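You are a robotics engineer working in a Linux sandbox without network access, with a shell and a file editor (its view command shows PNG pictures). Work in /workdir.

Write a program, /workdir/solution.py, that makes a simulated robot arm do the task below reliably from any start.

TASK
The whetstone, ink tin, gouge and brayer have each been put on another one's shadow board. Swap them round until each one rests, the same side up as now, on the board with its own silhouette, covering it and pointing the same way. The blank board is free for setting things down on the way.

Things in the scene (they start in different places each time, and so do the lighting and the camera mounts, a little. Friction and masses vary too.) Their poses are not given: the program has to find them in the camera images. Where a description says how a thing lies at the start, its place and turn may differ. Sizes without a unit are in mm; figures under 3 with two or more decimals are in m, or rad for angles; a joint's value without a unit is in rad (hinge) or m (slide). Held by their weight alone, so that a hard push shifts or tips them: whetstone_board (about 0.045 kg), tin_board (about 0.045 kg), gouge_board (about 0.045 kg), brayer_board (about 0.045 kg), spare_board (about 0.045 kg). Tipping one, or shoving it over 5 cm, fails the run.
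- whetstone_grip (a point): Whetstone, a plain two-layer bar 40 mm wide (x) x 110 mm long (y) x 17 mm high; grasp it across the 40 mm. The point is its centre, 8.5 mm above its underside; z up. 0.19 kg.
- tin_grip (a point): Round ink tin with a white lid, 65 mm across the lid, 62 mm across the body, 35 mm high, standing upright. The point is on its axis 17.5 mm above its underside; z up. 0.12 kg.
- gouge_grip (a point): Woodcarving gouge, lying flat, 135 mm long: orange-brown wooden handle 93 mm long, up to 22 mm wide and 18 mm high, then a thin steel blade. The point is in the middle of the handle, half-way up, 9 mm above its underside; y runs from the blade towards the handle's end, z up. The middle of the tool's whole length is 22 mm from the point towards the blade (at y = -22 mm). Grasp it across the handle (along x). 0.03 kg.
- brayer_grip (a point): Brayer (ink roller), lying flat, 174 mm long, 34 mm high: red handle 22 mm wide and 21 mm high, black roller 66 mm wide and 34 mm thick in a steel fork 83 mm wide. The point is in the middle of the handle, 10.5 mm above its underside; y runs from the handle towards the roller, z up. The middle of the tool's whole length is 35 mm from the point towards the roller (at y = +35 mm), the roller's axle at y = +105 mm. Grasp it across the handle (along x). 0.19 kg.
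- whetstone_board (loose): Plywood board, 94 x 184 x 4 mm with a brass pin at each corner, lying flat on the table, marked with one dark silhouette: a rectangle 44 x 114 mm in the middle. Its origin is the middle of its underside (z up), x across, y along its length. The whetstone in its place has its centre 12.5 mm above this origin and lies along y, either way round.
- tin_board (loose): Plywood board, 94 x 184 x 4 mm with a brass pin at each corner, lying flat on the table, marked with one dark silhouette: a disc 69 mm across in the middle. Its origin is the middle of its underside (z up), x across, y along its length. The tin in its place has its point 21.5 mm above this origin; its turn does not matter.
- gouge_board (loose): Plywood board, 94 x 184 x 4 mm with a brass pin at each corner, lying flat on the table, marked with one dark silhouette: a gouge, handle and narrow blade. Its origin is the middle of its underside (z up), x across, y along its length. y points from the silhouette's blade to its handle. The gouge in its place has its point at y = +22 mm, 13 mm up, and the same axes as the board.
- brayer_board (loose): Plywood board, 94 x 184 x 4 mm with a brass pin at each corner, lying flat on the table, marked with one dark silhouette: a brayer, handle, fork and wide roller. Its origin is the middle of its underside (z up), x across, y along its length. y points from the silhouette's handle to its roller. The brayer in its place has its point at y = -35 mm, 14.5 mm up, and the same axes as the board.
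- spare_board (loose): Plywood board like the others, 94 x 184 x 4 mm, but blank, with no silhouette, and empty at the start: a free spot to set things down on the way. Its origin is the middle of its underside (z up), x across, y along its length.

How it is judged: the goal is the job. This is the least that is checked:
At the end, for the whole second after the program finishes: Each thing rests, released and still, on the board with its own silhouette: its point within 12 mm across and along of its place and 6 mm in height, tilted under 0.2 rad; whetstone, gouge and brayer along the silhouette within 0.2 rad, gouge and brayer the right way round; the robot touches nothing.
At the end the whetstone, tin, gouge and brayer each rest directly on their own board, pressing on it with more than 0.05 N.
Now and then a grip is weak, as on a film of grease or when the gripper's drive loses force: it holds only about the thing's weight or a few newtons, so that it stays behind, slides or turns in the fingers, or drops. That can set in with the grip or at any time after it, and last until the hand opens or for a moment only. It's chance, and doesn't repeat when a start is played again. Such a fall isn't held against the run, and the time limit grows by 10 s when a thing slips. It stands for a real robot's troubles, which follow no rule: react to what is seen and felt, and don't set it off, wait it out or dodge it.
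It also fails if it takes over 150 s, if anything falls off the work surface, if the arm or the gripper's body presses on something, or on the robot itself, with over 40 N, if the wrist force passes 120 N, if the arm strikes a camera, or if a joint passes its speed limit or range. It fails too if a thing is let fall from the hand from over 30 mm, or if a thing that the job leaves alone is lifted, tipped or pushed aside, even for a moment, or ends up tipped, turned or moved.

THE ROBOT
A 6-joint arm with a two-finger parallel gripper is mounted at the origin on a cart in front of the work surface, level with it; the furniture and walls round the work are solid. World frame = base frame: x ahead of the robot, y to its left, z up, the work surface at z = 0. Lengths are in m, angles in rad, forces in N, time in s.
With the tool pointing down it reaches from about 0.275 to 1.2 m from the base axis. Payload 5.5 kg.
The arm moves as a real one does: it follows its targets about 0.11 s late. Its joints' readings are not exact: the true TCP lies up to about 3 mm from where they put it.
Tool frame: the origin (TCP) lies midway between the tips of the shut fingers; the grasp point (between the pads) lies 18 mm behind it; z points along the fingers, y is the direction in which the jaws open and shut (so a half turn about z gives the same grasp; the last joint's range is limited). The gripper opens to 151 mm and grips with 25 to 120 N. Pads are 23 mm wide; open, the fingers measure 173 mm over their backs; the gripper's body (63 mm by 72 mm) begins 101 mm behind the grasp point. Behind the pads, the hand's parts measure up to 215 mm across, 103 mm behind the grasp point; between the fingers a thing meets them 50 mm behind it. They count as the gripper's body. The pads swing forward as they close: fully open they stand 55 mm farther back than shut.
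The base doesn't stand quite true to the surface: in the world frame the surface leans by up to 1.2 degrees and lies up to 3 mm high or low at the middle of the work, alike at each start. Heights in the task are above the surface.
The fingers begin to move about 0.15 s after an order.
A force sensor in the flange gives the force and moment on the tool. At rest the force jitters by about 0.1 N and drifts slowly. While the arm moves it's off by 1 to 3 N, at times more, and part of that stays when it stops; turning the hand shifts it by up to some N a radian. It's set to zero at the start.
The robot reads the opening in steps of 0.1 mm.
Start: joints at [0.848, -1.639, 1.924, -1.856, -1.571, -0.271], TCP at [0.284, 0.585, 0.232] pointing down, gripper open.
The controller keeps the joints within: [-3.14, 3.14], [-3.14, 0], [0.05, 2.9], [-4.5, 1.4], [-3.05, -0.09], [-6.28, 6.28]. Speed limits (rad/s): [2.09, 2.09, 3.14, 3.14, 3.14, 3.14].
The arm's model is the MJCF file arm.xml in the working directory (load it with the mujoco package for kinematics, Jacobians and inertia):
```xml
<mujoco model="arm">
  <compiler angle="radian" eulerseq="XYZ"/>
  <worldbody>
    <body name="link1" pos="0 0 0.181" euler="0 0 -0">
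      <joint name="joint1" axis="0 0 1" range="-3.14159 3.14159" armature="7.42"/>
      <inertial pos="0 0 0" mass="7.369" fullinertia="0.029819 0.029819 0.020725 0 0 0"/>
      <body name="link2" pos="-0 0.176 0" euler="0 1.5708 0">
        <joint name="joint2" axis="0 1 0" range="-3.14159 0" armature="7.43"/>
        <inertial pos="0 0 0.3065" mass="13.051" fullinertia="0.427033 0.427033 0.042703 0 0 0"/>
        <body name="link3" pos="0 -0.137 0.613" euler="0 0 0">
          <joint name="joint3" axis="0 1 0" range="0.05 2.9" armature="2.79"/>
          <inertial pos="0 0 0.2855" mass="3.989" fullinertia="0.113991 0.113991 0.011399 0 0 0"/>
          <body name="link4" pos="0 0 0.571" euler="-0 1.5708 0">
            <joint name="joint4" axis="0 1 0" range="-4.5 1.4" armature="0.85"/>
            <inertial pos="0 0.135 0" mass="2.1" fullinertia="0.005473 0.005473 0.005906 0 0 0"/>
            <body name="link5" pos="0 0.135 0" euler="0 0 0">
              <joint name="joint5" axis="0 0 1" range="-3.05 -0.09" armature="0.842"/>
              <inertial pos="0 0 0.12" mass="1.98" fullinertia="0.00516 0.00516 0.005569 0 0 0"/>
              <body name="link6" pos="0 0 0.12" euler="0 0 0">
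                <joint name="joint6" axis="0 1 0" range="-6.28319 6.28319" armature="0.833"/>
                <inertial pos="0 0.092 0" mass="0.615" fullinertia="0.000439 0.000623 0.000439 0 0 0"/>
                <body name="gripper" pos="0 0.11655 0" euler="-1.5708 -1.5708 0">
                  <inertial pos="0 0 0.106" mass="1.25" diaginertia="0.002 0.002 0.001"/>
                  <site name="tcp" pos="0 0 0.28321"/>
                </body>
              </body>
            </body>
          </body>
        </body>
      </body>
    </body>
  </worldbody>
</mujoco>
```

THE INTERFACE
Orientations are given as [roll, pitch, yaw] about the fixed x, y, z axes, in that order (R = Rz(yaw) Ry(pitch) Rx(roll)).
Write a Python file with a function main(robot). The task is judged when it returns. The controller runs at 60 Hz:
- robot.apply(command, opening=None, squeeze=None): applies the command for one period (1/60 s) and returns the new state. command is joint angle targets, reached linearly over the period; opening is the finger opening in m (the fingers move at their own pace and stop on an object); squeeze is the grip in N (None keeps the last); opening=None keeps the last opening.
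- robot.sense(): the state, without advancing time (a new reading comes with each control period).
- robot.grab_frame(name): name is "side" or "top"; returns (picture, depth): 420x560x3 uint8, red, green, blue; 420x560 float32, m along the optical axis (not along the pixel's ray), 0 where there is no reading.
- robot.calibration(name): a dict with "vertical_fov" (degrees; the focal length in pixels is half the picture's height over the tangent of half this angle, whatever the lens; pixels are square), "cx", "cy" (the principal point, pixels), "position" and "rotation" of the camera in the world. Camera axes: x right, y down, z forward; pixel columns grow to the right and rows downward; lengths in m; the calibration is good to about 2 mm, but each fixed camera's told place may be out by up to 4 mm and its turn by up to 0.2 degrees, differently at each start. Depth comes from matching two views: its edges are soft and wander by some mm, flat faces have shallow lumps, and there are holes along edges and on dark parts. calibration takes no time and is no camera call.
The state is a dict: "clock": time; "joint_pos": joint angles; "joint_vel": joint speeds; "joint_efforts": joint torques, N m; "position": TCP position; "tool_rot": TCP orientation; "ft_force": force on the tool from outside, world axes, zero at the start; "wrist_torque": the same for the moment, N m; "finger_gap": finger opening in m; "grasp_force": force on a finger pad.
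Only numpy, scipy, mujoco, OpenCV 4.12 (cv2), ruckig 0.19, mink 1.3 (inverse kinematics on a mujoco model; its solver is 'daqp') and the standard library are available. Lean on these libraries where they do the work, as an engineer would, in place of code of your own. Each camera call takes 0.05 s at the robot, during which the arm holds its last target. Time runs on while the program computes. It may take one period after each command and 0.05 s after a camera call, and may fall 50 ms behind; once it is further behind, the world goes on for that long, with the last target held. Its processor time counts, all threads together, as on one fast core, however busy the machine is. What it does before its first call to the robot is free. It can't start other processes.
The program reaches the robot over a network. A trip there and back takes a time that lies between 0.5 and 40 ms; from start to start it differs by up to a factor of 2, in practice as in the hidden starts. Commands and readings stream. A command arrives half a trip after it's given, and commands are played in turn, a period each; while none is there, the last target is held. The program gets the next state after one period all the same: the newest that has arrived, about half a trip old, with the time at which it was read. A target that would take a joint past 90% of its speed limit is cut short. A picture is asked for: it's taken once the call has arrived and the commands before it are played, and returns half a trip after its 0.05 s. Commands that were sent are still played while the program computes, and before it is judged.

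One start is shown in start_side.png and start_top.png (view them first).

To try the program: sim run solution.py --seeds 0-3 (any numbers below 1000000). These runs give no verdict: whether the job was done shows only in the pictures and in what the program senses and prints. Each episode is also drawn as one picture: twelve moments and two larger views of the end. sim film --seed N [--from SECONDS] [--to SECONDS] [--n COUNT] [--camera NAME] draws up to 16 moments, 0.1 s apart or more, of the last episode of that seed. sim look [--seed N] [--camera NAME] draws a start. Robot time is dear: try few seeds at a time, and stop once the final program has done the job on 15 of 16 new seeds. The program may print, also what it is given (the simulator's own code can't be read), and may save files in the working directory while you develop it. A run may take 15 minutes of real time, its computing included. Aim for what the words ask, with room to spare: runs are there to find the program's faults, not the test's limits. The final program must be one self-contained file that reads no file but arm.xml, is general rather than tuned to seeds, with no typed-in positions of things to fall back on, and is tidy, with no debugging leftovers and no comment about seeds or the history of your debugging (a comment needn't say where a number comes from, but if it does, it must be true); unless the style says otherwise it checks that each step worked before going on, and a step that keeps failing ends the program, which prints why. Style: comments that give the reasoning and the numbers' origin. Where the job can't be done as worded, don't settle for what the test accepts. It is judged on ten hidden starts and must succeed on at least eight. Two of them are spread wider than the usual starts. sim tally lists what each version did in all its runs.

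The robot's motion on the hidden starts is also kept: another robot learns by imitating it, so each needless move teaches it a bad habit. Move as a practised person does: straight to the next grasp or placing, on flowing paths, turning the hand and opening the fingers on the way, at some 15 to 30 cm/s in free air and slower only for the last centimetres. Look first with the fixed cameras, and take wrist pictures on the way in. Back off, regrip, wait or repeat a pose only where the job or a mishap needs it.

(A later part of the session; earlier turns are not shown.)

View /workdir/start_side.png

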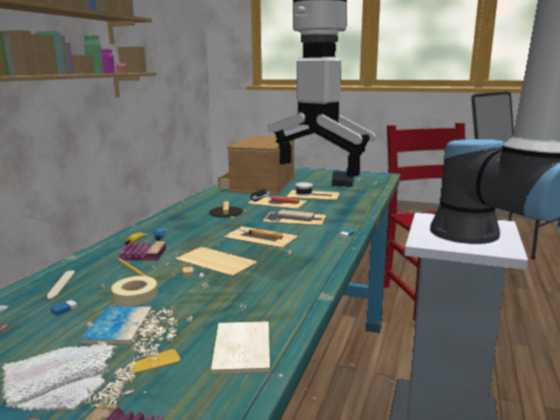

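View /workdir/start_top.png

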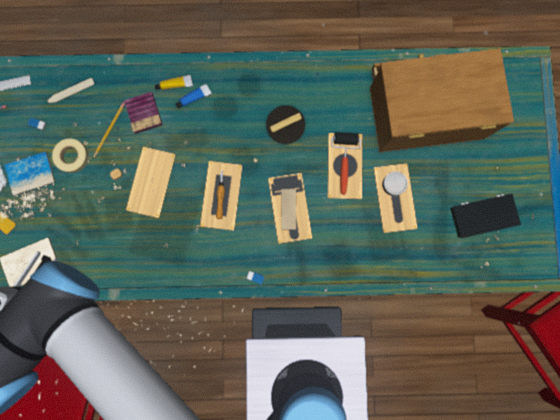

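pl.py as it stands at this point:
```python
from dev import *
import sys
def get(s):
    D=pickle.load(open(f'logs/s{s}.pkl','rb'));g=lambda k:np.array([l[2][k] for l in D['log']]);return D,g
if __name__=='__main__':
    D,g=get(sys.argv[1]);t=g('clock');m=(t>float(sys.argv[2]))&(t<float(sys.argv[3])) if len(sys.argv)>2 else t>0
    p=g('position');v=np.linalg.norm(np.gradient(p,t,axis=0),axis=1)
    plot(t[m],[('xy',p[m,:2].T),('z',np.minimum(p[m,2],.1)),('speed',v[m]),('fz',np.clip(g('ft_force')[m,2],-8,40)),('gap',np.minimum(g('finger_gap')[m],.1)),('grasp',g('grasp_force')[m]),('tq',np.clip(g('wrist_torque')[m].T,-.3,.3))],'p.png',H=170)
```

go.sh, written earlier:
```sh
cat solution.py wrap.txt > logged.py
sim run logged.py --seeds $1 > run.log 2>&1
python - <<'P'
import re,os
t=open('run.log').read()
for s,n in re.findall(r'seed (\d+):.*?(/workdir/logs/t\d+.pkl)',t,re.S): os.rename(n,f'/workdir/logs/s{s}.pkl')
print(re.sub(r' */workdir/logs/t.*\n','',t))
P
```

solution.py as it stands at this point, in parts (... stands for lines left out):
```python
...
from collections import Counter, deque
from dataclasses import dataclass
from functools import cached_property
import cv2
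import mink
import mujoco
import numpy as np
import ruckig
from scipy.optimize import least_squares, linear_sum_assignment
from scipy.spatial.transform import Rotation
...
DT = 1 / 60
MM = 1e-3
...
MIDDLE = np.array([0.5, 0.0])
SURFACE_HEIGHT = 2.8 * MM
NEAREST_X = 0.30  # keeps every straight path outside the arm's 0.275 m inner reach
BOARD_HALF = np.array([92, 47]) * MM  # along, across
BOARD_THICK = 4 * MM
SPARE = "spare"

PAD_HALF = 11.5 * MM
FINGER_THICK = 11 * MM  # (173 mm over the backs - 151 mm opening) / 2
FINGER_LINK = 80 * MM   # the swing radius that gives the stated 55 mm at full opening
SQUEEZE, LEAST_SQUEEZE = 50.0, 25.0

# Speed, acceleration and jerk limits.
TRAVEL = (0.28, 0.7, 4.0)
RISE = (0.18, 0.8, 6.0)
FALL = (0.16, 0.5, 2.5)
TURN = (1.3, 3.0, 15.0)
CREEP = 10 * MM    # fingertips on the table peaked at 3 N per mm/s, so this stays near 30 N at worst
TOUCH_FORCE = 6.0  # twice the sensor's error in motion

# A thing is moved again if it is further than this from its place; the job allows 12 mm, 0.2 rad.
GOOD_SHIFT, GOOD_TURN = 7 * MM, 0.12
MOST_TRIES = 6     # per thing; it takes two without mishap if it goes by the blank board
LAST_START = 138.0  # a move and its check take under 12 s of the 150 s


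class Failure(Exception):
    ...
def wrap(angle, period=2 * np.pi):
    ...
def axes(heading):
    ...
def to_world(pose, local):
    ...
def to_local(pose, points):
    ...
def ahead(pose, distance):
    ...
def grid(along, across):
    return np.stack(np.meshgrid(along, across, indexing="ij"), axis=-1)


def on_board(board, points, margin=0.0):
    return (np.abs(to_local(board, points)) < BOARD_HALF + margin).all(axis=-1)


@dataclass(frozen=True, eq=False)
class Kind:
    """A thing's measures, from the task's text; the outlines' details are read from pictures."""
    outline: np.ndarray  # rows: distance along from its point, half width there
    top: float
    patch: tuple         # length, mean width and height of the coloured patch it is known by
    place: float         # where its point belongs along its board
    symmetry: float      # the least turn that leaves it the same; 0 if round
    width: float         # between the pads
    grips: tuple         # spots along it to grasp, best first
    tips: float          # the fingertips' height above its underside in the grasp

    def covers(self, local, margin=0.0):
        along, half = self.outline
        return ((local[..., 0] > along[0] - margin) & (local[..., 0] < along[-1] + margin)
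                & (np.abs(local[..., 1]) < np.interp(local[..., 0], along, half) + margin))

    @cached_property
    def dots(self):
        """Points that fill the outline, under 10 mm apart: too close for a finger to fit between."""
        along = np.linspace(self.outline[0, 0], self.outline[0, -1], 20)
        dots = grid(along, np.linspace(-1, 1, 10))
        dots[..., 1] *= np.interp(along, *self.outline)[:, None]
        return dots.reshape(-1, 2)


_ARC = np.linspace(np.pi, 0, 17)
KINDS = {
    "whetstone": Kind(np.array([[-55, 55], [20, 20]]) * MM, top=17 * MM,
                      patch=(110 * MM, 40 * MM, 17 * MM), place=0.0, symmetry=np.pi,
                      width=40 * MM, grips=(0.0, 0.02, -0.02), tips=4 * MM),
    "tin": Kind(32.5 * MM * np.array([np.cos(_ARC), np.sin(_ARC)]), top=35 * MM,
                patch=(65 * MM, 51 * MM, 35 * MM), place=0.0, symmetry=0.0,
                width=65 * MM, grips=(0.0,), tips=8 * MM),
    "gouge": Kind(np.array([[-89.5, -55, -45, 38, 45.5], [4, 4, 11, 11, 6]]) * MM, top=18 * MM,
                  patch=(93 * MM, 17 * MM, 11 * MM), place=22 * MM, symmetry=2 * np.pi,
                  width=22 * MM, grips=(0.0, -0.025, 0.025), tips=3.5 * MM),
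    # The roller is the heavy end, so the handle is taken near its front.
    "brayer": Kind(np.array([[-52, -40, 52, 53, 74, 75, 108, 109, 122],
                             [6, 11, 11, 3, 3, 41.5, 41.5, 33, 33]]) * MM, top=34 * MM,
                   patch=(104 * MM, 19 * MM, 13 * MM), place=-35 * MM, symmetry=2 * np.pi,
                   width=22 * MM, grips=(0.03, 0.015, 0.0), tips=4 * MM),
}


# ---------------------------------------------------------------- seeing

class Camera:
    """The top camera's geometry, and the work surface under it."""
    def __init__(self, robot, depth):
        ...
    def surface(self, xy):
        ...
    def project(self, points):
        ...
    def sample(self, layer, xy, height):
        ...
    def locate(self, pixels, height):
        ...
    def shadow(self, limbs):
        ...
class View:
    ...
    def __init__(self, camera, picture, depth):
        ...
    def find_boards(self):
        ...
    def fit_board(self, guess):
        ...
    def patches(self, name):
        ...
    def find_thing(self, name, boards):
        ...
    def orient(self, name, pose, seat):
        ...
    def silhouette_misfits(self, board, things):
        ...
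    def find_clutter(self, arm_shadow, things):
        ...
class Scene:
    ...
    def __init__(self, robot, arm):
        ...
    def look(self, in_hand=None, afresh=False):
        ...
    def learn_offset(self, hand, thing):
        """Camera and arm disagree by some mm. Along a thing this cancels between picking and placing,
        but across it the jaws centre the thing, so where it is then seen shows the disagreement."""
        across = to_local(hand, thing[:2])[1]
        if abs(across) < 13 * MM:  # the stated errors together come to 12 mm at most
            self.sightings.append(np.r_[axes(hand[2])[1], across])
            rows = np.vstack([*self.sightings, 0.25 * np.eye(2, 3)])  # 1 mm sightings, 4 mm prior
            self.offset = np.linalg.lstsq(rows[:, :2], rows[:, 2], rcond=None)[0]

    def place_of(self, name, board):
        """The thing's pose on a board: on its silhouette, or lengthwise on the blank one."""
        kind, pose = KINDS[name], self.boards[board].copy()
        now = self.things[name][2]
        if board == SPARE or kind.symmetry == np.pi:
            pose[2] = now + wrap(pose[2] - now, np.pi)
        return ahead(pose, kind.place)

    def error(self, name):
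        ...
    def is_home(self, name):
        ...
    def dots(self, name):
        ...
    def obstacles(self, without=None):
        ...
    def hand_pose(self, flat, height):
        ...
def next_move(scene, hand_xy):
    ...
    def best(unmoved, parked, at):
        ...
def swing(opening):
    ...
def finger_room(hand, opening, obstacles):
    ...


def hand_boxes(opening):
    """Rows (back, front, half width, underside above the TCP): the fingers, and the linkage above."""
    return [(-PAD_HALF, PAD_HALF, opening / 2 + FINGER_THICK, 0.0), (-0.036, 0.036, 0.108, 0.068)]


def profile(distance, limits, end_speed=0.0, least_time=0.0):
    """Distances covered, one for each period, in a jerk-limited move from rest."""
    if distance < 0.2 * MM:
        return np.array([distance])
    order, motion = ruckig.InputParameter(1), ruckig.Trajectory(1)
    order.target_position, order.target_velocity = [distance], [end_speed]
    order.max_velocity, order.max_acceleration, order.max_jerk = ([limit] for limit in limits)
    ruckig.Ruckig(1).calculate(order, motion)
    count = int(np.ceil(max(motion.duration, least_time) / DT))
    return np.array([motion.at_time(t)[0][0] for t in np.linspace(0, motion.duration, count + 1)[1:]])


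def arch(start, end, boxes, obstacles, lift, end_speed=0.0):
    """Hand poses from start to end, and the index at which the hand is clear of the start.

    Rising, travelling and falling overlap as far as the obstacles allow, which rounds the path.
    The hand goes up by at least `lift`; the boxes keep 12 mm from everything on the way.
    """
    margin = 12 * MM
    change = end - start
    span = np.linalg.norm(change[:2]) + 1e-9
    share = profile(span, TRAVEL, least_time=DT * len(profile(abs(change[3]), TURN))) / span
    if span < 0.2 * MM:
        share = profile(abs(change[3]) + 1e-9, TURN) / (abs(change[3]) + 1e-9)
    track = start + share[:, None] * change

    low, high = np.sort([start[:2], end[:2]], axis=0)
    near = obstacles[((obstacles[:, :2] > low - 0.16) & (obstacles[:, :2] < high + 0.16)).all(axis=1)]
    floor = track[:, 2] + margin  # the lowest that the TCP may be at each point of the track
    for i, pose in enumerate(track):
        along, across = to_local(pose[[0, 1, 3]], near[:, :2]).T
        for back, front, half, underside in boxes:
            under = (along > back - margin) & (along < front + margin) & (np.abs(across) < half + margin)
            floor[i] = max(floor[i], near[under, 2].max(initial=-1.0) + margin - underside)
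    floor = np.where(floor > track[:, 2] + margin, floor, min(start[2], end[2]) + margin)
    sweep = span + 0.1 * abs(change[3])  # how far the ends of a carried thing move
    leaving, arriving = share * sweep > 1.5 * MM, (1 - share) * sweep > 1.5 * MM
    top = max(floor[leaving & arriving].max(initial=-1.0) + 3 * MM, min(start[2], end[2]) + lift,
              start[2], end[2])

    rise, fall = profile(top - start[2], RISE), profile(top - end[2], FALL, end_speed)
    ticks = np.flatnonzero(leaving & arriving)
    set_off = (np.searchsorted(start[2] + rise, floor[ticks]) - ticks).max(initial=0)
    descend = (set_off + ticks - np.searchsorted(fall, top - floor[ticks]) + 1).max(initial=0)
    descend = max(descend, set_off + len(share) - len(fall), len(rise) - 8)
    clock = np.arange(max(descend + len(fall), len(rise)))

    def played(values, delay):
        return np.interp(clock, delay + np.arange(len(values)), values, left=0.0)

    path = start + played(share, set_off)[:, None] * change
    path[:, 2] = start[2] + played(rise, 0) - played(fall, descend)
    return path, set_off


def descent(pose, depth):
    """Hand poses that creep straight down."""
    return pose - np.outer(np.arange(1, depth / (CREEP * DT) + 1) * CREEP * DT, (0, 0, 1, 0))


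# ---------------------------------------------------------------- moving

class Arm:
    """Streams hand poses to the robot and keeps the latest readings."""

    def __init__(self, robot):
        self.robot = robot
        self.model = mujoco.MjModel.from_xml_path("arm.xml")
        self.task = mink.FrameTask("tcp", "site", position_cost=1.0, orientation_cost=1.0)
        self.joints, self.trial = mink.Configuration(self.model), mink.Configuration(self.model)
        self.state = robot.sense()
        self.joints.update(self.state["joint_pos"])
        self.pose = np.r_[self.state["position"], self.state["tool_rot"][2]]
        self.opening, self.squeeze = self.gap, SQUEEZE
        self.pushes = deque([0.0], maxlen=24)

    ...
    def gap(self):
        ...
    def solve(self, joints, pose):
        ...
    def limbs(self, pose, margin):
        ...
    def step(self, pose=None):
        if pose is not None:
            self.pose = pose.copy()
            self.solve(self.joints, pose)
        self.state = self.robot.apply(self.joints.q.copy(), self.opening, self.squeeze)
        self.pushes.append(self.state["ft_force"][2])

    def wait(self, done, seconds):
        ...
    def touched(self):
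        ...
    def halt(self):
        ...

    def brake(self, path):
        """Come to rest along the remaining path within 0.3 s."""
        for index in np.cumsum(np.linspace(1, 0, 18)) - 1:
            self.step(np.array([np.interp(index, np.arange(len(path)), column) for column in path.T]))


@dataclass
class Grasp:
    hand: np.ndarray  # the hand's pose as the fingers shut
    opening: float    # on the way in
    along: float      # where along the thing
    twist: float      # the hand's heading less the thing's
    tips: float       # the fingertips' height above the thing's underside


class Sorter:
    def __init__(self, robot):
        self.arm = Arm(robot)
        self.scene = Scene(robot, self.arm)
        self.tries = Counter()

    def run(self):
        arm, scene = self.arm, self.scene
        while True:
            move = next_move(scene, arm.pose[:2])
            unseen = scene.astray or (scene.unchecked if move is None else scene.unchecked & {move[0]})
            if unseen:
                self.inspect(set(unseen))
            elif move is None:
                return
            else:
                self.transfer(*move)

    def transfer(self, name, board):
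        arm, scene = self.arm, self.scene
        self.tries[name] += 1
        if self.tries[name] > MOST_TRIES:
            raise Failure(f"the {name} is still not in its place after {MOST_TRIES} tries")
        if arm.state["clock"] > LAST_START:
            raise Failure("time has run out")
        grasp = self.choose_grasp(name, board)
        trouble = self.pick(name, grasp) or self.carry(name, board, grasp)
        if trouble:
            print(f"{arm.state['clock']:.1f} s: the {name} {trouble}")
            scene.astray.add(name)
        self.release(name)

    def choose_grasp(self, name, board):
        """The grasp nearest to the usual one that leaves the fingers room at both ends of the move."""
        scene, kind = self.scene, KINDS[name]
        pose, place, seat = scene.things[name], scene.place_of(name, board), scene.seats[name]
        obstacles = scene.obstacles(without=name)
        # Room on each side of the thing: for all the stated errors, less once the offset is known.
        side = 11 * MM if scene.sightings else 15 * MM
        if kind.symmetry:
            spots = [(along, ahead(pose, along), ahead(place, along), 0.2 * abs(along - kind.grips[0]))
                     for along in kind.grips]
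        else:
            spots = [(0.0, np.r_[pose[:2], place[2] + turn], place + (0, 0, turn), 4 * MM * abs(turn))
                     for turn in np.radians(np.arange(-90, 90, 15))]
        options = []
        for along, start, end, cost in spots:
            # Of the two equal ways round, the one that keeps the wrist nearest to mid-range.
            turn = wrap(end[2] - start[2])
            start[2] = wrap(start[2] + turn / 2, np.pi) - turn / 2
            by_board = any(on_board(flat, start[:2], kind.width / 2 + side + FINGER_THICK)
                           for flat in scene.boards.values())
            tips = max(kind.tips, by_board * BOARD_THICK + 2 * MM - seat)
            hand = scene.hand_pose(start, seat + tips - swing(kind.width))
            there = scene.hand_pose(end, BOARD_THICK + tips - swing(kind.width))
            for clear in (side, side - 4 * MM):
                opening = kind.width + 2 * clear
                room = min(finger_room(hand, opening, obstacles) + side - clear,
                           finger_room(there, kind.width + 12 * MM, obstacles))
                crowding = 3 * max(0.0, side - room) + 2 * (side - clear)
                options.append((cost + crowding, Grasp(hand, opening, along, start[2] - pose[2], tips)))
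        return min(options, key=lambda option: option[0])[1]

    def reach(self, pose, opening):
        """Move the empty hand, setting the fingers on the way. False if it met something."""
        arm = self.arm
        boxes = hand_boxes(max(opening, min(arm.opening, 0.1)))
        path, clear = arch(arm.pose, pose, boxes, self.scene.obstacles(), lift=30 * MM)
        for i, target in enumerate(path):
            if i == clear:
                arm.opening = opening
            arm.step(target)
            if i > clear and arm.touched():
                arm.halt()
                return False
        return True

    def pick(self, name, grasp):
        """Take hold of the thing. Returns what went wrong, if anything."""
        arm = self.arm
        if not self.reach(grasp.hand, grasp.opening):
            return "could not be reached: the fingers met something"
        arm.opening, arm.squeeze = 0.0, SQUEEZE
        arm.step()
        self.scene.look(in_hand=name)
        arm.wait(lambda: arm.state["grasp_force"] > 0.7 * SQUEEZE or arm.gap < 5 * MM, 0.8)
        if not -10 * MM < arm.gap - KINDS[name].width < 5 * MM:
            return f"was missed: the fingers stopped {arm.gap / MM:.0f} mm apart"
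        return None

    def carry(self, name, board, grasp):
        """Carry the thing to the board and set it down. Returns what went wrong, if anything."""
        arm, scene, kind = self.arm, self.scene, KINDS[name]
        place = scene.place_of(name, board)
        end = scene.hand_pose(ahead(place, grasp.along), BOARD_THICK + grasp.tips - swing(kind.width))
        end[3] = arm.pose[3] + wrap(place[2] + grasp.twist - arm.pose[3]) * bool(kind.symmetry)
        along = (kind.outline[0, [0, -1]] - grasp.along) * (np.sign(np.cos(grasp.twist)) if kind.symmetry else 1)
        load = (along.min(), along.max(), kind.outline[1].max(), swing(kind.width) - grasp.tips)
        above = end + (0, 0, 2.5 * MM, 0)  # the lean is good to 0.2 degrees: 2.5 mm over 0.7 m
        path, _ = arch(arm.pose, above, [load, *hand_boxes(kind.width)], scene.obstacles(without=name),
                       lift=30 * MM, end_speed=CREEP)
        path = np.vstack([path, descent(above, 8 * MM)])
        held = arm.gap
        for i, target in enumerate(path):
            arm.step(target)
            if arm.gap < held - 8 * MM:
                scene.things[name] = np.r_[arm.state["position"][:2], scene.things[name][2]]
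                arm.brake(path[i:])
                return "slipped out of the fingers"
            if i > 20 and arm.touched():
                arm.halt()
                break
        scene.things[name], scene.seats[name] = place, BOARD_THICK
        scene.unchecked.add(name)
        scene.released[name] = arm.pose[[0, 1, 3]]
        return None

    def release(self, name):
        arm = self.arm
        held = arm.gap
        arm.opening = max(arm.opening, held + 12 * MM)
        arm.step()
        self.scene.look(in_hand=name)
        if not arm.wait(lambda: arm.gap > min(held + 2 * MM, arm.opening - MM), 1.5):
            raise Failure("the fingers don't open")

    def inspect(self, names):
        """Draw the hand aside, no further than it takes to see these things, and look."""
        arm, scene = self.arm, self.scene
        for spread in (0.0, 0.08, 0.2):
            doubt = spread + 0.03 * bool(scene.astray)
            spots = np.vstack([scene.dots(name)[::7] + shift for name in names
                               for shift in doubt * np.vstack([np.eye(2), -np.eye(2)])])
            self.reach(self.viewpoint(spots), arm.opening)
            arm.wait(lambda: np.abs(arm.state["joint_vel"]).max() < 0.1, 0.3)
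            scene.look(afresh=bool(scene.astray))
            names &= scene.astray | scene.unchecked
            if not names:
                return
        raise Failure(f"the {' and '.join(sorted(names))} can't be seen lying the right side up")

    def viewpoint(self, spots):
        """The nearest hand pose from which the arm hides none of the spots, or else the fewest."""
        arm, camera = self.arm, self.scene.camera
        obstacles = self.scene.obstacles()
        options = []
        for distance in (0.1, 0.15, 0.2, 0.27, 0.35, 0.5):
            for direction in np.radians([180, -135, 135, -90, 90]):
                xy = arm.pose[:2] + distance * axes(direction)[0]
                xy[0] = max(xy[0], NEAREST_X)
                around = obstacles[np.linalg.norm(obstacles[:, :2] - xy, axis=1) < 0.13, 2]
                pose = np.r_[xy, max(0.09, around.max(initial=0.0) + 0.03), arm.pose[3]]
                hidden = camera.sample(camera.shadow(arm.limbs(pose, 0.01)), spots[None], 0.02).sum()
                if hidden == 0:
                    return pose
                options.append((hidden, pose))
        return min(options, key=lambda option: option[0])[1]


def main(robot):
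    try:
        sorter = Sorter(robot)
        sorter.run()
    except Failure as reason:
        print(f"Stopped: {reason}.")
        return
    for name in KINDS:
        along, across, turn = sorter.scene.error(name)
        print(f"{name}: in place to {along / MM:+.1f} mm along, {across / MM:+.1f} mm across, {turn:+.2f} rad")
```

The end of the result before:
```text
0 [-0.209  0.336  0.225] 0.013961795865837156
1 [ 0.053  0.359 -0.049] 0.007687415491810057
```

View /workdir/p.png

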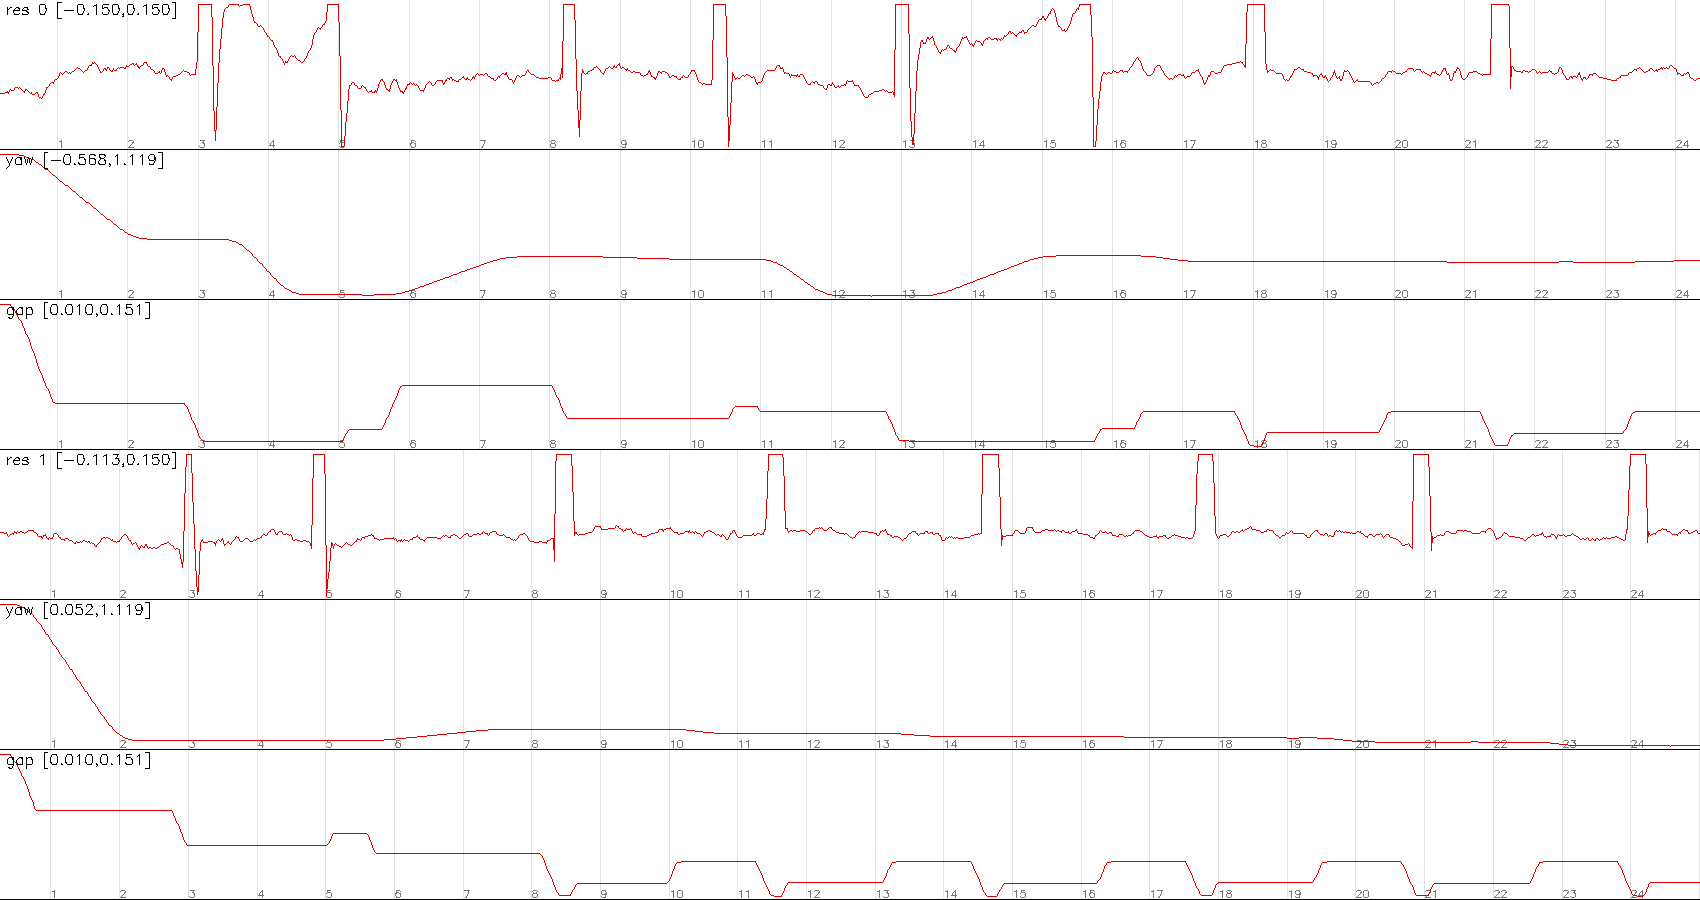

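```bash
cd /workdir; python - <<'E'
from pl import *
import glob
from scipy.ndimage import uniform_filter1d as uf
np.set_printoptions(precision=3,suppress=True,linewidth=200)
for s in (0,1):
    D,g=get(s);t=g('clock');p=g('position');yaw=g('tool_rot')[:,2];T=g('wrist_torque');q=g('joint_pos')
    a=np.gradient(np.gradient(p,t,axis=0),t,axis=0)
    m=uf((g('grasp_force')>0)*1.,15)<1e-6
    Tc=uf(T[:,0],6)+1j*uf(T[:,1],6);ac=1j*(uf(a[:,0],6)+1j*uf(a[:,1],6));e=np.exp(1j*yaw);one=np.ones(len(t))
    for nm,A in dict(phys=np.c_[ac,e-e[0]],phys1=np.c_[ac,e,one],lin=np.c_[ac,yaw,one],both=np.c_[ac,e,e.conj(),one],q6=np.c_[ac,q[:,5],one],q61=np.c_[ac,q[:,5],q[:,0],one]).items():
        c=np.linalg.lstsq(A[m],Tc[m],rcond=None)[0];r=Tc-A@c
        m0=m&(t<2.6);c0=np.linalg.lstsq(A[m0],Tc[m0],rcond=None)[0];r0=Tc-A@c0
        print(s,nm,c,np.abs(r[m]).mean().round(4),'extrap',np.abs(r0[m&(t<16)]).max().round(3))
E
```

```text
0 phys [0.328-0.002j 0.054-0.268j] 0.0135 extrap 0.06
0 phys1 [ 0.328-0.002j  0.062-0.277j -0.271+0.078j] 0.0132 extrap 0.039
0 lin [ 0.321+0.008j  0.237+0.116j -0.217-0.181j] 0.0196 extrap 0.181
0 both [ 0.327-0.001j  0.062-0.259j -0.011+0.019j -0.26 +0.044j] 0.0129 extrap 0.075
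0 q6 [ 0.355+0.02j  -0.111-0.006j -0.256-0.194j] 0.0446 extrap 0.809
0 q61 [ 0.332+0.j    -0.243-0.092j  0.23 +0.134j -0.219-0.174j] 0.0171 extrap 1.04
1 phys [ 0.327+0.001j -0.048+0.013j] 0.008 extrap 0.038
1 phys1 [ 0.327+0.001j -0.054+0.011j  0.039+0.04j ] 0.0079 extrap 0.038
1 lin [ 0.328+0.001j  0.017-0.051j -0.019+0.051j] 0.008 extrap 0.038
1 both [ 0.327+0.001j -0.044-0.005j  0.02 +0.001j  0.007+0.058j] 0.0079 extrap 0.037
1 q6 [ 0.324+0.j     0.007-0.025j -0.009+0.021j] 0.0081 extrap 0.119
1 q61 [ 0.326+0.002j -0.01 +0.019j  0.014-0.036j -0.014+0.034j] 0.006 extrap 0.44
```

```bash
cd /workdir; python - <<'E'
import re
s=open('solution.py').read()
def rep(a,b):
    global s
    assert s.count(a)==1,(s.count(a),a); s=s.replace(a,b)
rep("SQUEEZE, LEAST_SQUEEZE = 50.0, 25.0\n","""PAD_GIVE = 4 * MM       # a gripped thing reads this much narrower than it is
SQUEEZE = 40.0          # 20 times the heaviest weight, yet a thing knocked hard slides in the pads
""")
rep("TRAVEL = (0.28, 0.7, 4.0)\n","TRAVEL = (0.27, 0.7, 4.0)\nCARRY = (0.23, 0.6, 4.0)\n")
rep("RISE = (0.18, 0.8, 6.0)\nFALL = (0.16, 0.5, 2.5)","RISE = (0.18, 0.8, 6.0)\nFALL = (0.14, 0.5, 2.5)")
rep("TOUCH_FORCE = 6.0  # twice the sensor's error in motion\n","""TOUCH_FORCE = 6.0  # twice the sensor's error in motion
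ODD_MOMENT = 0.065  # N m; the brayer's roller gives 0.09 while it is held level
""")
rep("""    width: float         # between the pads
""","""    mass: float
    balance: float       # its centre of mass, along; the brayer's is from the wrist moment
    widths: tuple        # the least and the most between the pads
""")
rep("width=40 * MM, grips","mass=0.19, balance=0.0, widths=(40 * MM, 40 * MM),\n                      grips")
rep("width=65 * MM, grips","mass=0.12, balance=0.0, widths=(62 * MM, 65 * MM),\n                grips")
rep("width=22 * MM, grips=(0.0, -0.025","mass=0.03, balance=0.0, widths=(15 * MM, 22 * MM),\n                  grips=(0.0, -0.025")
rep("width=22 * MM, grips=(0.03","mass=0.19, balance=80 * MM, widths=(18 * MM, 22 * MM),\n                   grips=(0.03")
rep("""    def covers(self""","""    @property
    def width(self):
        return self.widths[1]

    def covers(self""")
rep("0.25 * np.eye(2, 3)])  # 1 mm sightings, 4 mm prior\n            self.offset = np.linalg.lstsq(rows[:, :2], rows[:, 2], rcond=None)[0]",
"""np.diag([0.6, 0.3, 0])[:2]])  # a pull towards no offset
            offset = np.linalg.lstsq(rows[:, :2], rows[:, 2], rcond=None)[0]
            for name in self.unchecked - self.astray:  # these are known in the arm's frame
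                self.things[name][:2] += offset - self.offset
            self.offset = offset""")
# arch
rep("def arch(start, end, boxes, obstacles, lift, end_speed=0.0):","def arch(start, end, boxes, obstacles, limits, lift, end_speed=0.0):")
rep("profile(span, TRAVEL,","profile(span, limits,")
rep("max(initial=-1.0) + 3 * MM,","max(initial=-1.0) + 10 * MM,")
i=s.index("def descent(");j=s.index("class Arm:")
s=s[:i]+'''def descent(pose, depth, speed):
    """Hand poses that go straight down at an even speed."""
    return pose - np.outer(np.arange(1, depth / (speed * DT) + 1) * speed * DT, (0, 0, 1, 0))


# ---------------------------------------------------------------- feeling and moving

class WristMoment:
    """The moment that a carried thing puts on the wrist, about the level axes, as x + iy.

    The sensor also reads the hand's own inertia and a bias that turns with the hand. Both are
    fitted to readings from the empty hand, which leaves an error of about 0.015 N m.
    """
    REACH = 0.4  # from the point that moments refer to down to the fingertips

    def __init__(self):
        self.recent = deque(maxlen=9)
        self.empty = []
        self.weights, self.drift = None, 0.0

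    def add(self, state):
        self.recent.append((state["clock"], *state["position"][:2], state["tool_rot"][2],
                            *state["wrist_torque"][:2]))

    def reading(self):
        """The mean moment over 0.15 s, and the terms that explain it: acceleration, turn, constant."""
        clock, x, y, heading, about_x, about_y = np.array(self.recent).T
        acceleration = 2 * np.linalg.lstsq(np.vander(clock - clock.mean(), 3), x + 1j * y, rcond=None)[0][0]
        return (about_x + 1j * about_y).mean(), 1j * acceleration, np.exp(1j * heading).mean(), 1.0

    def note_empty(self):
        if len(self.recent) == self.recent.maxlen:
            self.empty.append(self.reading())

    def tare(self):
        rows = np.array(self.empty)
        self.weights = np.linalg.lstsq(rows[:, 1:], rows[:, 0], rcond=None)[0]
        self.drift = (rows[-15:, 0] - rows[-15:, 1:] @ self.weights).mean()

    def surprise(self, mass, lever):
        """How far the moment is from that of a mass held at a lever ahead of the hand."""
        moment, *terms = self.reading()
        load = mass * (9.81 * lever * 1j * terms[1] + self.REACH * terms[0])
        return abs(moment - self.weights @ terms - self.drift - load)


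'''+s[j:]
rep("""        self.opening, self.squeeze = self.gap, SQUEEZE
""","""        self.opening = self.gap
        self.moment = WristMoment()
""")
rep("""self.opening, self.squeeze)
""","""self.opening, SQUEEZE)
        self.moment.add(self.state)
""")
rep('within 0.3 s."""\n        for index in np.cumsum(np.linspace(1, 0, 18)) - 1:','within 0.2 s."""\n        for index in np.cumsum(np.linspace(1, 0, 12)) - 1:')
i=s.index("@dataclass\nclass Grasp");j=s.index("    def choose_grasp")
s=s[:i]+'''@dataclass
class Grasp:
    hand: np.ndarray  # the hand's pose as the fingers shut
    opening: float    # on the way in
    twist: float      # the thing's heading less the hand's: 0 or half a turn
    sunk: float       # the TCP's height above the thing's underside


class Sorter:
    def __init__(self, robot):
        self.arm = Arm(robot)
        self.scene = Scene(robot, self.arm)
        self.tries = Counter()

    def run(self):
        scene = self.scene
        while True:
            move = next_move(scene, self.arm.pose[:2])
            if move is None and not scene.unchecked:
                return
            if move is None:
                self.inspect(set(scene.unchecked))
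            elif move[0] in scene.astray:
                self.inspect({move[0]})
            else:
                self.transfer(*move)

    def transfer(self, name, board):
        arm, scene = self.arm, self.scene
        self.tries[name] += 1
        if self.tries[name] > MOST_TRIES:
            raise Failure(f"the {name} is still not in its place after {MOST_TRIES} tries")
        if arm.state["clock"] > LAST_START:
            raise Failure("time has run out")
        grasp = self.choose_grasp(name, board)
        mishap = self.pick(name, grasp) or self.carry(name, board, grasp)
        self.release(name)
        if mishap:
            print(f"{arm.state['clock']:.1f} s: the {name} {mishap}")
            scene.doubt(name)
            self.inspect({name})

'''+s[j:]
rep("Grasp(hand, opening, along, start[2] - pose[2], tips)","Grasp(hand, opening, twist, sunk)")
rep("""            tips = max(kind.tips, by_board * BOARD_THICK + 2 * MM - seat)
            hand = scene.hand_pose(start, seat + tips - swing(kind.width))
            there = scene.hand_pose(end, BOARD_THICK + tips - swing(kind.width))
""","""            sunk = max(kind.tips, by_board * BOARD_THICK + 2 * MM - seat) - swing(kind.width - PAD_GIVE)
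            twist = pose[2] - start[2] if kind.symmetry else 0.0
            hand, there = scene.hand_pose(start, seat + sunk), scene.hand_pose(end, BOARD_THICK + sunk)
""")
rep("kind.width + 12 * MM, obstacles))","kind.width + 10 * MM, obstacles))")
i=s.index("    def reach(");j=s.index("    def viewpoint")
s=s[:i]+'''    def reach(self, pose, opening):
        """Move the empty hand, setting the fingers on the way. False if it met something."""
        arm = self.arm
        boxes = hand_boxes(max(opening, min(arm.opening, 0.1)))
        path, clear = arch(arm.pose, pose, boxes, self.scene.obstacles(), TRAVEL, lift=40 * MM)
        for i, target in enumerate(path):
            if i == clear:
                arm.opening = opening
            arm.step(target)
            if i > SETTLE_TICKS:
                if arm.touched():
                    arm.halt()
                    return False
                arm.moment.note_empty()
        return True

    def pick(self, name, grasp):
        """Take hold of the thing. Returns the mishap, if there is one."""
        arm, kind = self.arm, KINDS[name]
        if not self.reach(grasp.hand, grasp.opening):
            return "could not be reached: the fingers met something"
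        arm.opening = 0.0
        arm.step()
        arm.moment.tare()
        self.scene.look(in_hand=name)
        firm = arm.wait(lambda: arm.state["grasp_force"] > 0.7 * SQUEEZE, 0.8)
        if not kind.widths[0] - 2 * PAD_GIVE < arm.gap < kind.widths[1] + PAD_GIVE:
            return f"was missed: the fingers stopped {arm.gap / MM:.0f} mm apart"
        return None if firm else "was gripped too weakly"

    def carry(self, name, board, grasp):
        """Carry the thing to the board and set it down. Returns the mishap, if there is one."""
        arm, scene, kind = self.arm, self.scene, KINDS[name]
        start, place = arm.pose, scene.place_of(name, board)
        # Where the thing's point is, ahead of the hand; across, the jaws have centred it.
        point = to_local(start[[0, 1, 3]], scene.things[name][:2] - scene.offset)[0]
        heading = start[3] + (wrap(place[2] - grasp.twist - start[3]) if kind.symmetry else 0.0)
        end = scene.hand_pose(ahead(np.r_[place[:2], heading], -point), BOARD_THICK + grasp.sunk)
        facing = np.sign(np.cos(grasp.twist))
        load = (*np.sort(point + facing * kind.outline[0, [0, -1]]), kind.outline[1].max(), -grasp.sunk)
        boxes, obstacles = [load, *hand_boxes(kind.width)], scene.obstacles(without=name)
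        held = arm.gap

        def lost():
            return arm.gap < held - 6 * MM

        def askew():
            return arm.moment.surprise(kind.mass, point + facing * kind.balance) > ODD_MOMENT

        outcome = self.set_down(end, boxes, obstacles, 30 * MM, lost, askew)
        if outcome == "askew":
            # It has turned in the fingers and may drag, so it goes down at the nearest free spot.
            spot = nearest_free(start, end, arm.pose, boxes[:2], obstacles)
            self.set_down(spot, boxes, obstacles, 0.0, lost)
        scene.put(name, np.r_[to_world(arm.pose[[0, 1, 3]], (point, 0)), arm.pose[3] + grasp.twist],
                  exact=outcome == "down")
        return {"down": None, "lost": "slipped out of the fingers", "askew": "turned in the fingers",
                "off level": "touched down at the wrong height"}[outcome]

    def set_down(self, end, boxes, obstacles, lift, lost, askew=None):
        """Take the held thing to a hand pose and down until it touches; tell how that ended."""
        arm = self.arm
        above = end + (0, 0, 2.5 * MM, 0)  # the lean is good to 0.2 degrees: 2.5 mm over 0.7 m
        path, _ = arch(arm.pose, above, boxes, obstacles, CARRY, lift, end_speed=CREEP)
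        path = np.vstack([path, descent(above, 10 * MM, CREEP)])
        alarms = 0
        for i, target in enumerate(path):
            arm.step(target)
            height = arm.state["position"][2] - end[2]
            landing = np.linalg.norm(target[:2] - end[:2]) < 3 * MM
            alarms = alarms + 1 if askew and i > SETTLE_TICKS and not landing and askew() else 0
            if lost() or alarms > 2:
                arm.brake(path[i:])
                return "lost" if lost() else "askew"
            if (i > SETTLE_TICKS or not askew) and arm.touched():
                arm.halt()
                if askew and not landing:
                    return "askew"
                if height > 12 * MM:
                    self.press_level(height - 4 * MM)
                return "down" if abs(height) < 6 * MM else "off level"
        return "off level"

    def press_level(self, depth):
        """One end touched early. Going on gently turns the thing level in the pads, unless it resists."""
        arm = self.arm
        level = np.median(arm.pushes)
        for target in descent(arm.pose, depth, 2 * CREEP):
            arm.step(target)
            if arm.pushes[-1] - level > 25.0:
                break
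        arm.halt()

    def release(self, name):
        """Open just enough to clear the thing, and look while the fingers get going."""
        arm = self.arm
        held = arm.gap
        arm.opening = max(arm.opening, max(held, KINDS[name].width) + 10 * MM)
        arm.step()
        self.scene.look(in_hand=name)
        if not arm.wait(lambda: arm.gap > min(held + 2 * MM, arm.opening - MM), 1.5):
            raise Failure("the fingers don't open")

    def inspect(self, names):
        """Draw the hand aside, no further than it takes to see these things, and look."""
        arm, scene = self.arm, self.scene
        for spread in (0.0, 0.08, 0.2):
            astray = bool(names & scene.astray)
            shifts = (spread + 0.03 * astray) * np.vstack([np.eye(2), -np.eye(2)])
            spots = np.vstack([scene.dots(name)[::7] + shift for name in names for shift in shifts])
            self.reach(self.viewpoint(spots), arm.opening)
            arm.wait(lambda: np.abs(arm.state["joint_vel"]).max() < 0.1, 0.3)
            scene.look(afresh=astray)
            names = names & scene.unchecked
            if not names:
                return
        raise Failure(f"the {' and '.join(sorted(names))} can't be seen lying the right side up")

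'''+s[j:]
rep("def descent(",'''def nearest_free(start, end, hand, boxes, obstacles):
    """The hand pose between start and end, nearest to the hand, with nothing under the boxes.
    The two ends are on boards, so they are worth 4 cm more."""
    options = [(np.linalg.norm(pose[:2] - hand[:2]) - 0.04, pose) for pose in (start, end)]
    for pose in np.linspace(start, end, 40):
        if not any(under(pose, box, obstacles, 10 * MM).any() for box in boxes):
            options.append((np.linalg.norm(pose[:2] - hand[:2]), pose))
    return min(options, key=lambda option: option[0])[1]


def descent(''')
rep("""def profile(""",'''def under(hand, box, obstacles, margin):
    back, front, half, _ = box
    along, across = to_local(hand[[0, 1, 3]], obstacles[:, :2]).T
    return (along > back - margin) & (along < front + margin) & (np.abs(across) < half + margin)


def profile(''')
i=s.index("    floor = track[:, 2] + margin");j=s.index("    sweep = span")
s=s[:i]+'''    floor = np.full(len(track), min(start[2], end[2]))  # the lowest that the TCP may go on the way
    for i, pose in enumerate(track):
        for box in boxes:
            floor[i] = max(floor[i], near[under(pose, box, near, margin), 2].max(initial=-1.0) - box[3])
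    floor += margin
'''+s[j:]
rep("""    def place_of(""",'''    def put(self, name, hand_frame_pose, exact):
        """Note where the hand let go of a thing."""
        self.things[name], self.seats[name] = hand_frame_pose + (*self.offset, 0), BOARD_THICK
        self.unchecked.add(name)
        self.released.pop(name, None)
        if exact:
            self.released[name] = hand_frame_pose

    def doubt(self, name):
        """After a mishap, the thing and its neighbours must be seen again before they are touched."""
        near = {other for other, pose in self.things.items()
                if np.linalg.norm(pose[:2] - self.things[name][:2]) < 0.15}
        self.astray |= near
        self.unchecked |= near
        self.released = {other: pose for other, pose in self.released.items() if other not in near}

    def place_of(''')
rep("TURN = (1.3, 3.0, 15.0)\n","TURN = (1.3, 3.0, 15.0)\nSETTLE_TICKS = 24  # after a grasp or release, until its forces have left the readings\n")
open('solution.py','w').write(s)
E
python - <<'E'
s=open('/workdir/wrap.txt').read()
s=s.replace("    try: _main(r)","""    f0=WristMoment.surprise; sur=[]
    def f1(self,m,l):
        v=f0(self,m,l); sur.append((r.t,v,m,l)); return v
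    WristMoment.surprise=f1
    try: _main(r)""").replace("ev=r.ev,","ev=r.ev,sur=sur,").replace("            if fn=='transfer': print('  %.1f-%.1f'%(t,r.t),a,","            if fn=='transfer': print('  %.1f-%.1f'%(t,r.t),*a,'sur %.3f'%max([x[1] for x in sur if x[0]>t]+[0]),")
open('/workdir/wrap.txt','w').write(s)
E
bash go.sh 0-3; python pl.py 0
```

View /workdir/p.png

```text
seed 0: ran (40.42 s, 0.26 s of it while the program computed)
  peaks (forces smoothed over 0.04 s; joint_speed as a share of its limit): {'wrist_N': 14.26, 'joint_speed': 0.35}
  printed:
      0.0-5.3 brayer spare sur 0.041 offset [0. 0.] unchecked {'brayer'}
    9.2 s: the whetstone slipped out of the fingers
      9.2-10.5 inspect
      5.3-10.5 whetstone whetstone sur 0.000 offset [0.1 1. ] unchecked set()
      10.5-14.8 whetstone whetstone sur 0.036 offset [0.1 1. ] unchecked {'whetstone'}
      14.8-20.2 brayer brayer sur 0.034 offset [0.7 0.1] unchecked {'brayer'}
      20.2-25.0 gouge spare sur 0.039 offset [-0.   1.1] unchecked {'gouge'}
      25.0-31.3 tin tin sur 0.027 offset [-0.1  1. ] unchecked {'tin'}
      31.3-37.8 gouge gouge sur 0.030 offset [-0.1  1. ] unchecked {'gouge'}
      37.8-39.0 inspect
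    whetstone: in place to +0.8 mm along, +1.4 mm across, +0.01 rad
    tin: in place to -0.4 mm along, -0.3 mm across, +0.00 rad
    gouge: in place to +0.3 mm along, -3.0 mm across, -0.01 rad
    brayer: in place to -0.8 mm along, +1.7 mm across, -0.00 rad
seed 1: ran (30.07 s, 0.15 s of it while the program computed)
  peaks (forces smoothed over 0.04 s; joint_speed as a share of its limit): {'wrist_N': 14.37, 'joint_speed': 0.31}
  printed:
      0.0-5.2 tin spare sur 0.034 offset [0. 0.] unchecked {'tin'}
      5.2-12.5 gouge gouge sur 0.029 offset [-0.1  6. ] unchecked {'gouge'}
      12.5-17.7 whetstone whetstone sur 0.028 offset [-0.3  5.3] unchecked {'whetstone'}
      17.7-22.3 brayer brayer sur 0.018 offset [-0.7  6.1] unchecked {'brayer'}
      22.3-27.3 tin tin sur 0.027 offset [-0.6  6.3] unchecked {'tin'}
      27.3-28.7 inspect
    whetstone: in place to +0.1 mm along, -2.9 mm across, +0.01 rad
    tin: in place to -1.3 mm along, +0.8 mm across, +0.00 rad
    gouge: in place to +1.8 mm along, +1.6 mm across, +0.01 rad
    brayer: in place to +0.6 mm along, +1.0 mm across, -0.01 rad
seed 2: ran (31.82 s, 0.19 s of it while the program computed)
  peaks (forces smoothed over 0.04 s; joint_speed as a share of its limit): {'wrist_N': 16.04, 'joint_speed': 0.32}
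  printed:
      0.0-6.7 whetstone spare sur 0.029 offset [0. 0.] unchecked {'whetstone'}
      6.7-12.2 brayer brayer sur 0.030 offset [0.5 4.7] unchecked {'brayer'}
    18.0 s: the tin touched down at the wrong height
      18.0-19.7 inspect
      12.2-19.7 tin tin sur 0.020 offset [1.7 3.3] unchecked set()
      19.7-24.4 gouge gouge sur 0.024 offset [1.7 3.3] unchecked {'gouge'}
      24.4-29.3 whetstone whetstone sur 0.023 offset [1.7 3.2] unchecked {'whetstone'}
      29.3-30.4 inspect
    whetstone: in place to +1.2 mm along, -1.5 mm across, +0.02 rad
    tin: in place to -1.9 mm along, -1.0 mm across, +0.00 rad
    gouge: in place to +1.9 mm along, -0.2 mm across, +0.01 rad
    brayer: in place to -1.7 mm along, -2.0 mm across, -0.02 rad
seed 3: ran (38.88 s, 0.26 s of it while the program computed)
  peaks (forces smoothed over 0.04 s; joint_speed as a share of its limit): {'wrist_N': 17.12, 'joint_speed': 0.27}
  printed:
      0.0-6.6 whetstone spare sur 0.036 offset [0. 0.] unchecked {'whetstone'}
      6.6-11.7 gouge gouge sur 0.019 offset [ 0.  -0.9] unchecked {'gouge'}
      11.7-17.6 whetstone whetstone sur 0.025 offset [-0.6 -2.3] unchecked {'whetstone'}
    23.4 s: the tin touched down at the wrong height
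      23.4-24.9 inspect
      17.6-24.9 tin spare sur 0.026 offset [-0.7 -2.7] unchecked set()
      24.9-30.8 brayer brayer sur 0.023 offset [-0.7 -2.7] unchecked {'brayer'}
      30.8-36.2 tin tin sur 0.020 offset [-0.6 -2.8] unchecked {'tin'}
      36.2-37.5 inspect
    whetstone: in place to +1.2 mm along, +0.7 mm across, +0.00 rad
    tin: in place to +1.2 mm along, +1.4 mm across, +0.00 rad
    gouge: in place to +1.8 mm along, +2.6 mm across, +0.01 rad
    brayer: in place to -3.9 mm along, -0.7 mm across, -0.01 rad
seed 0 drawn, picture: /workdir/pics/film_27_0.png
seed 1 drawn, picture: /workdir/pics/film_27_1.png
seed 2 drawn, picture: /workdir/pics/film_27_2.png
seed 3 drawn, picture: /workdir/pics/film_27_3.png
4 run
```

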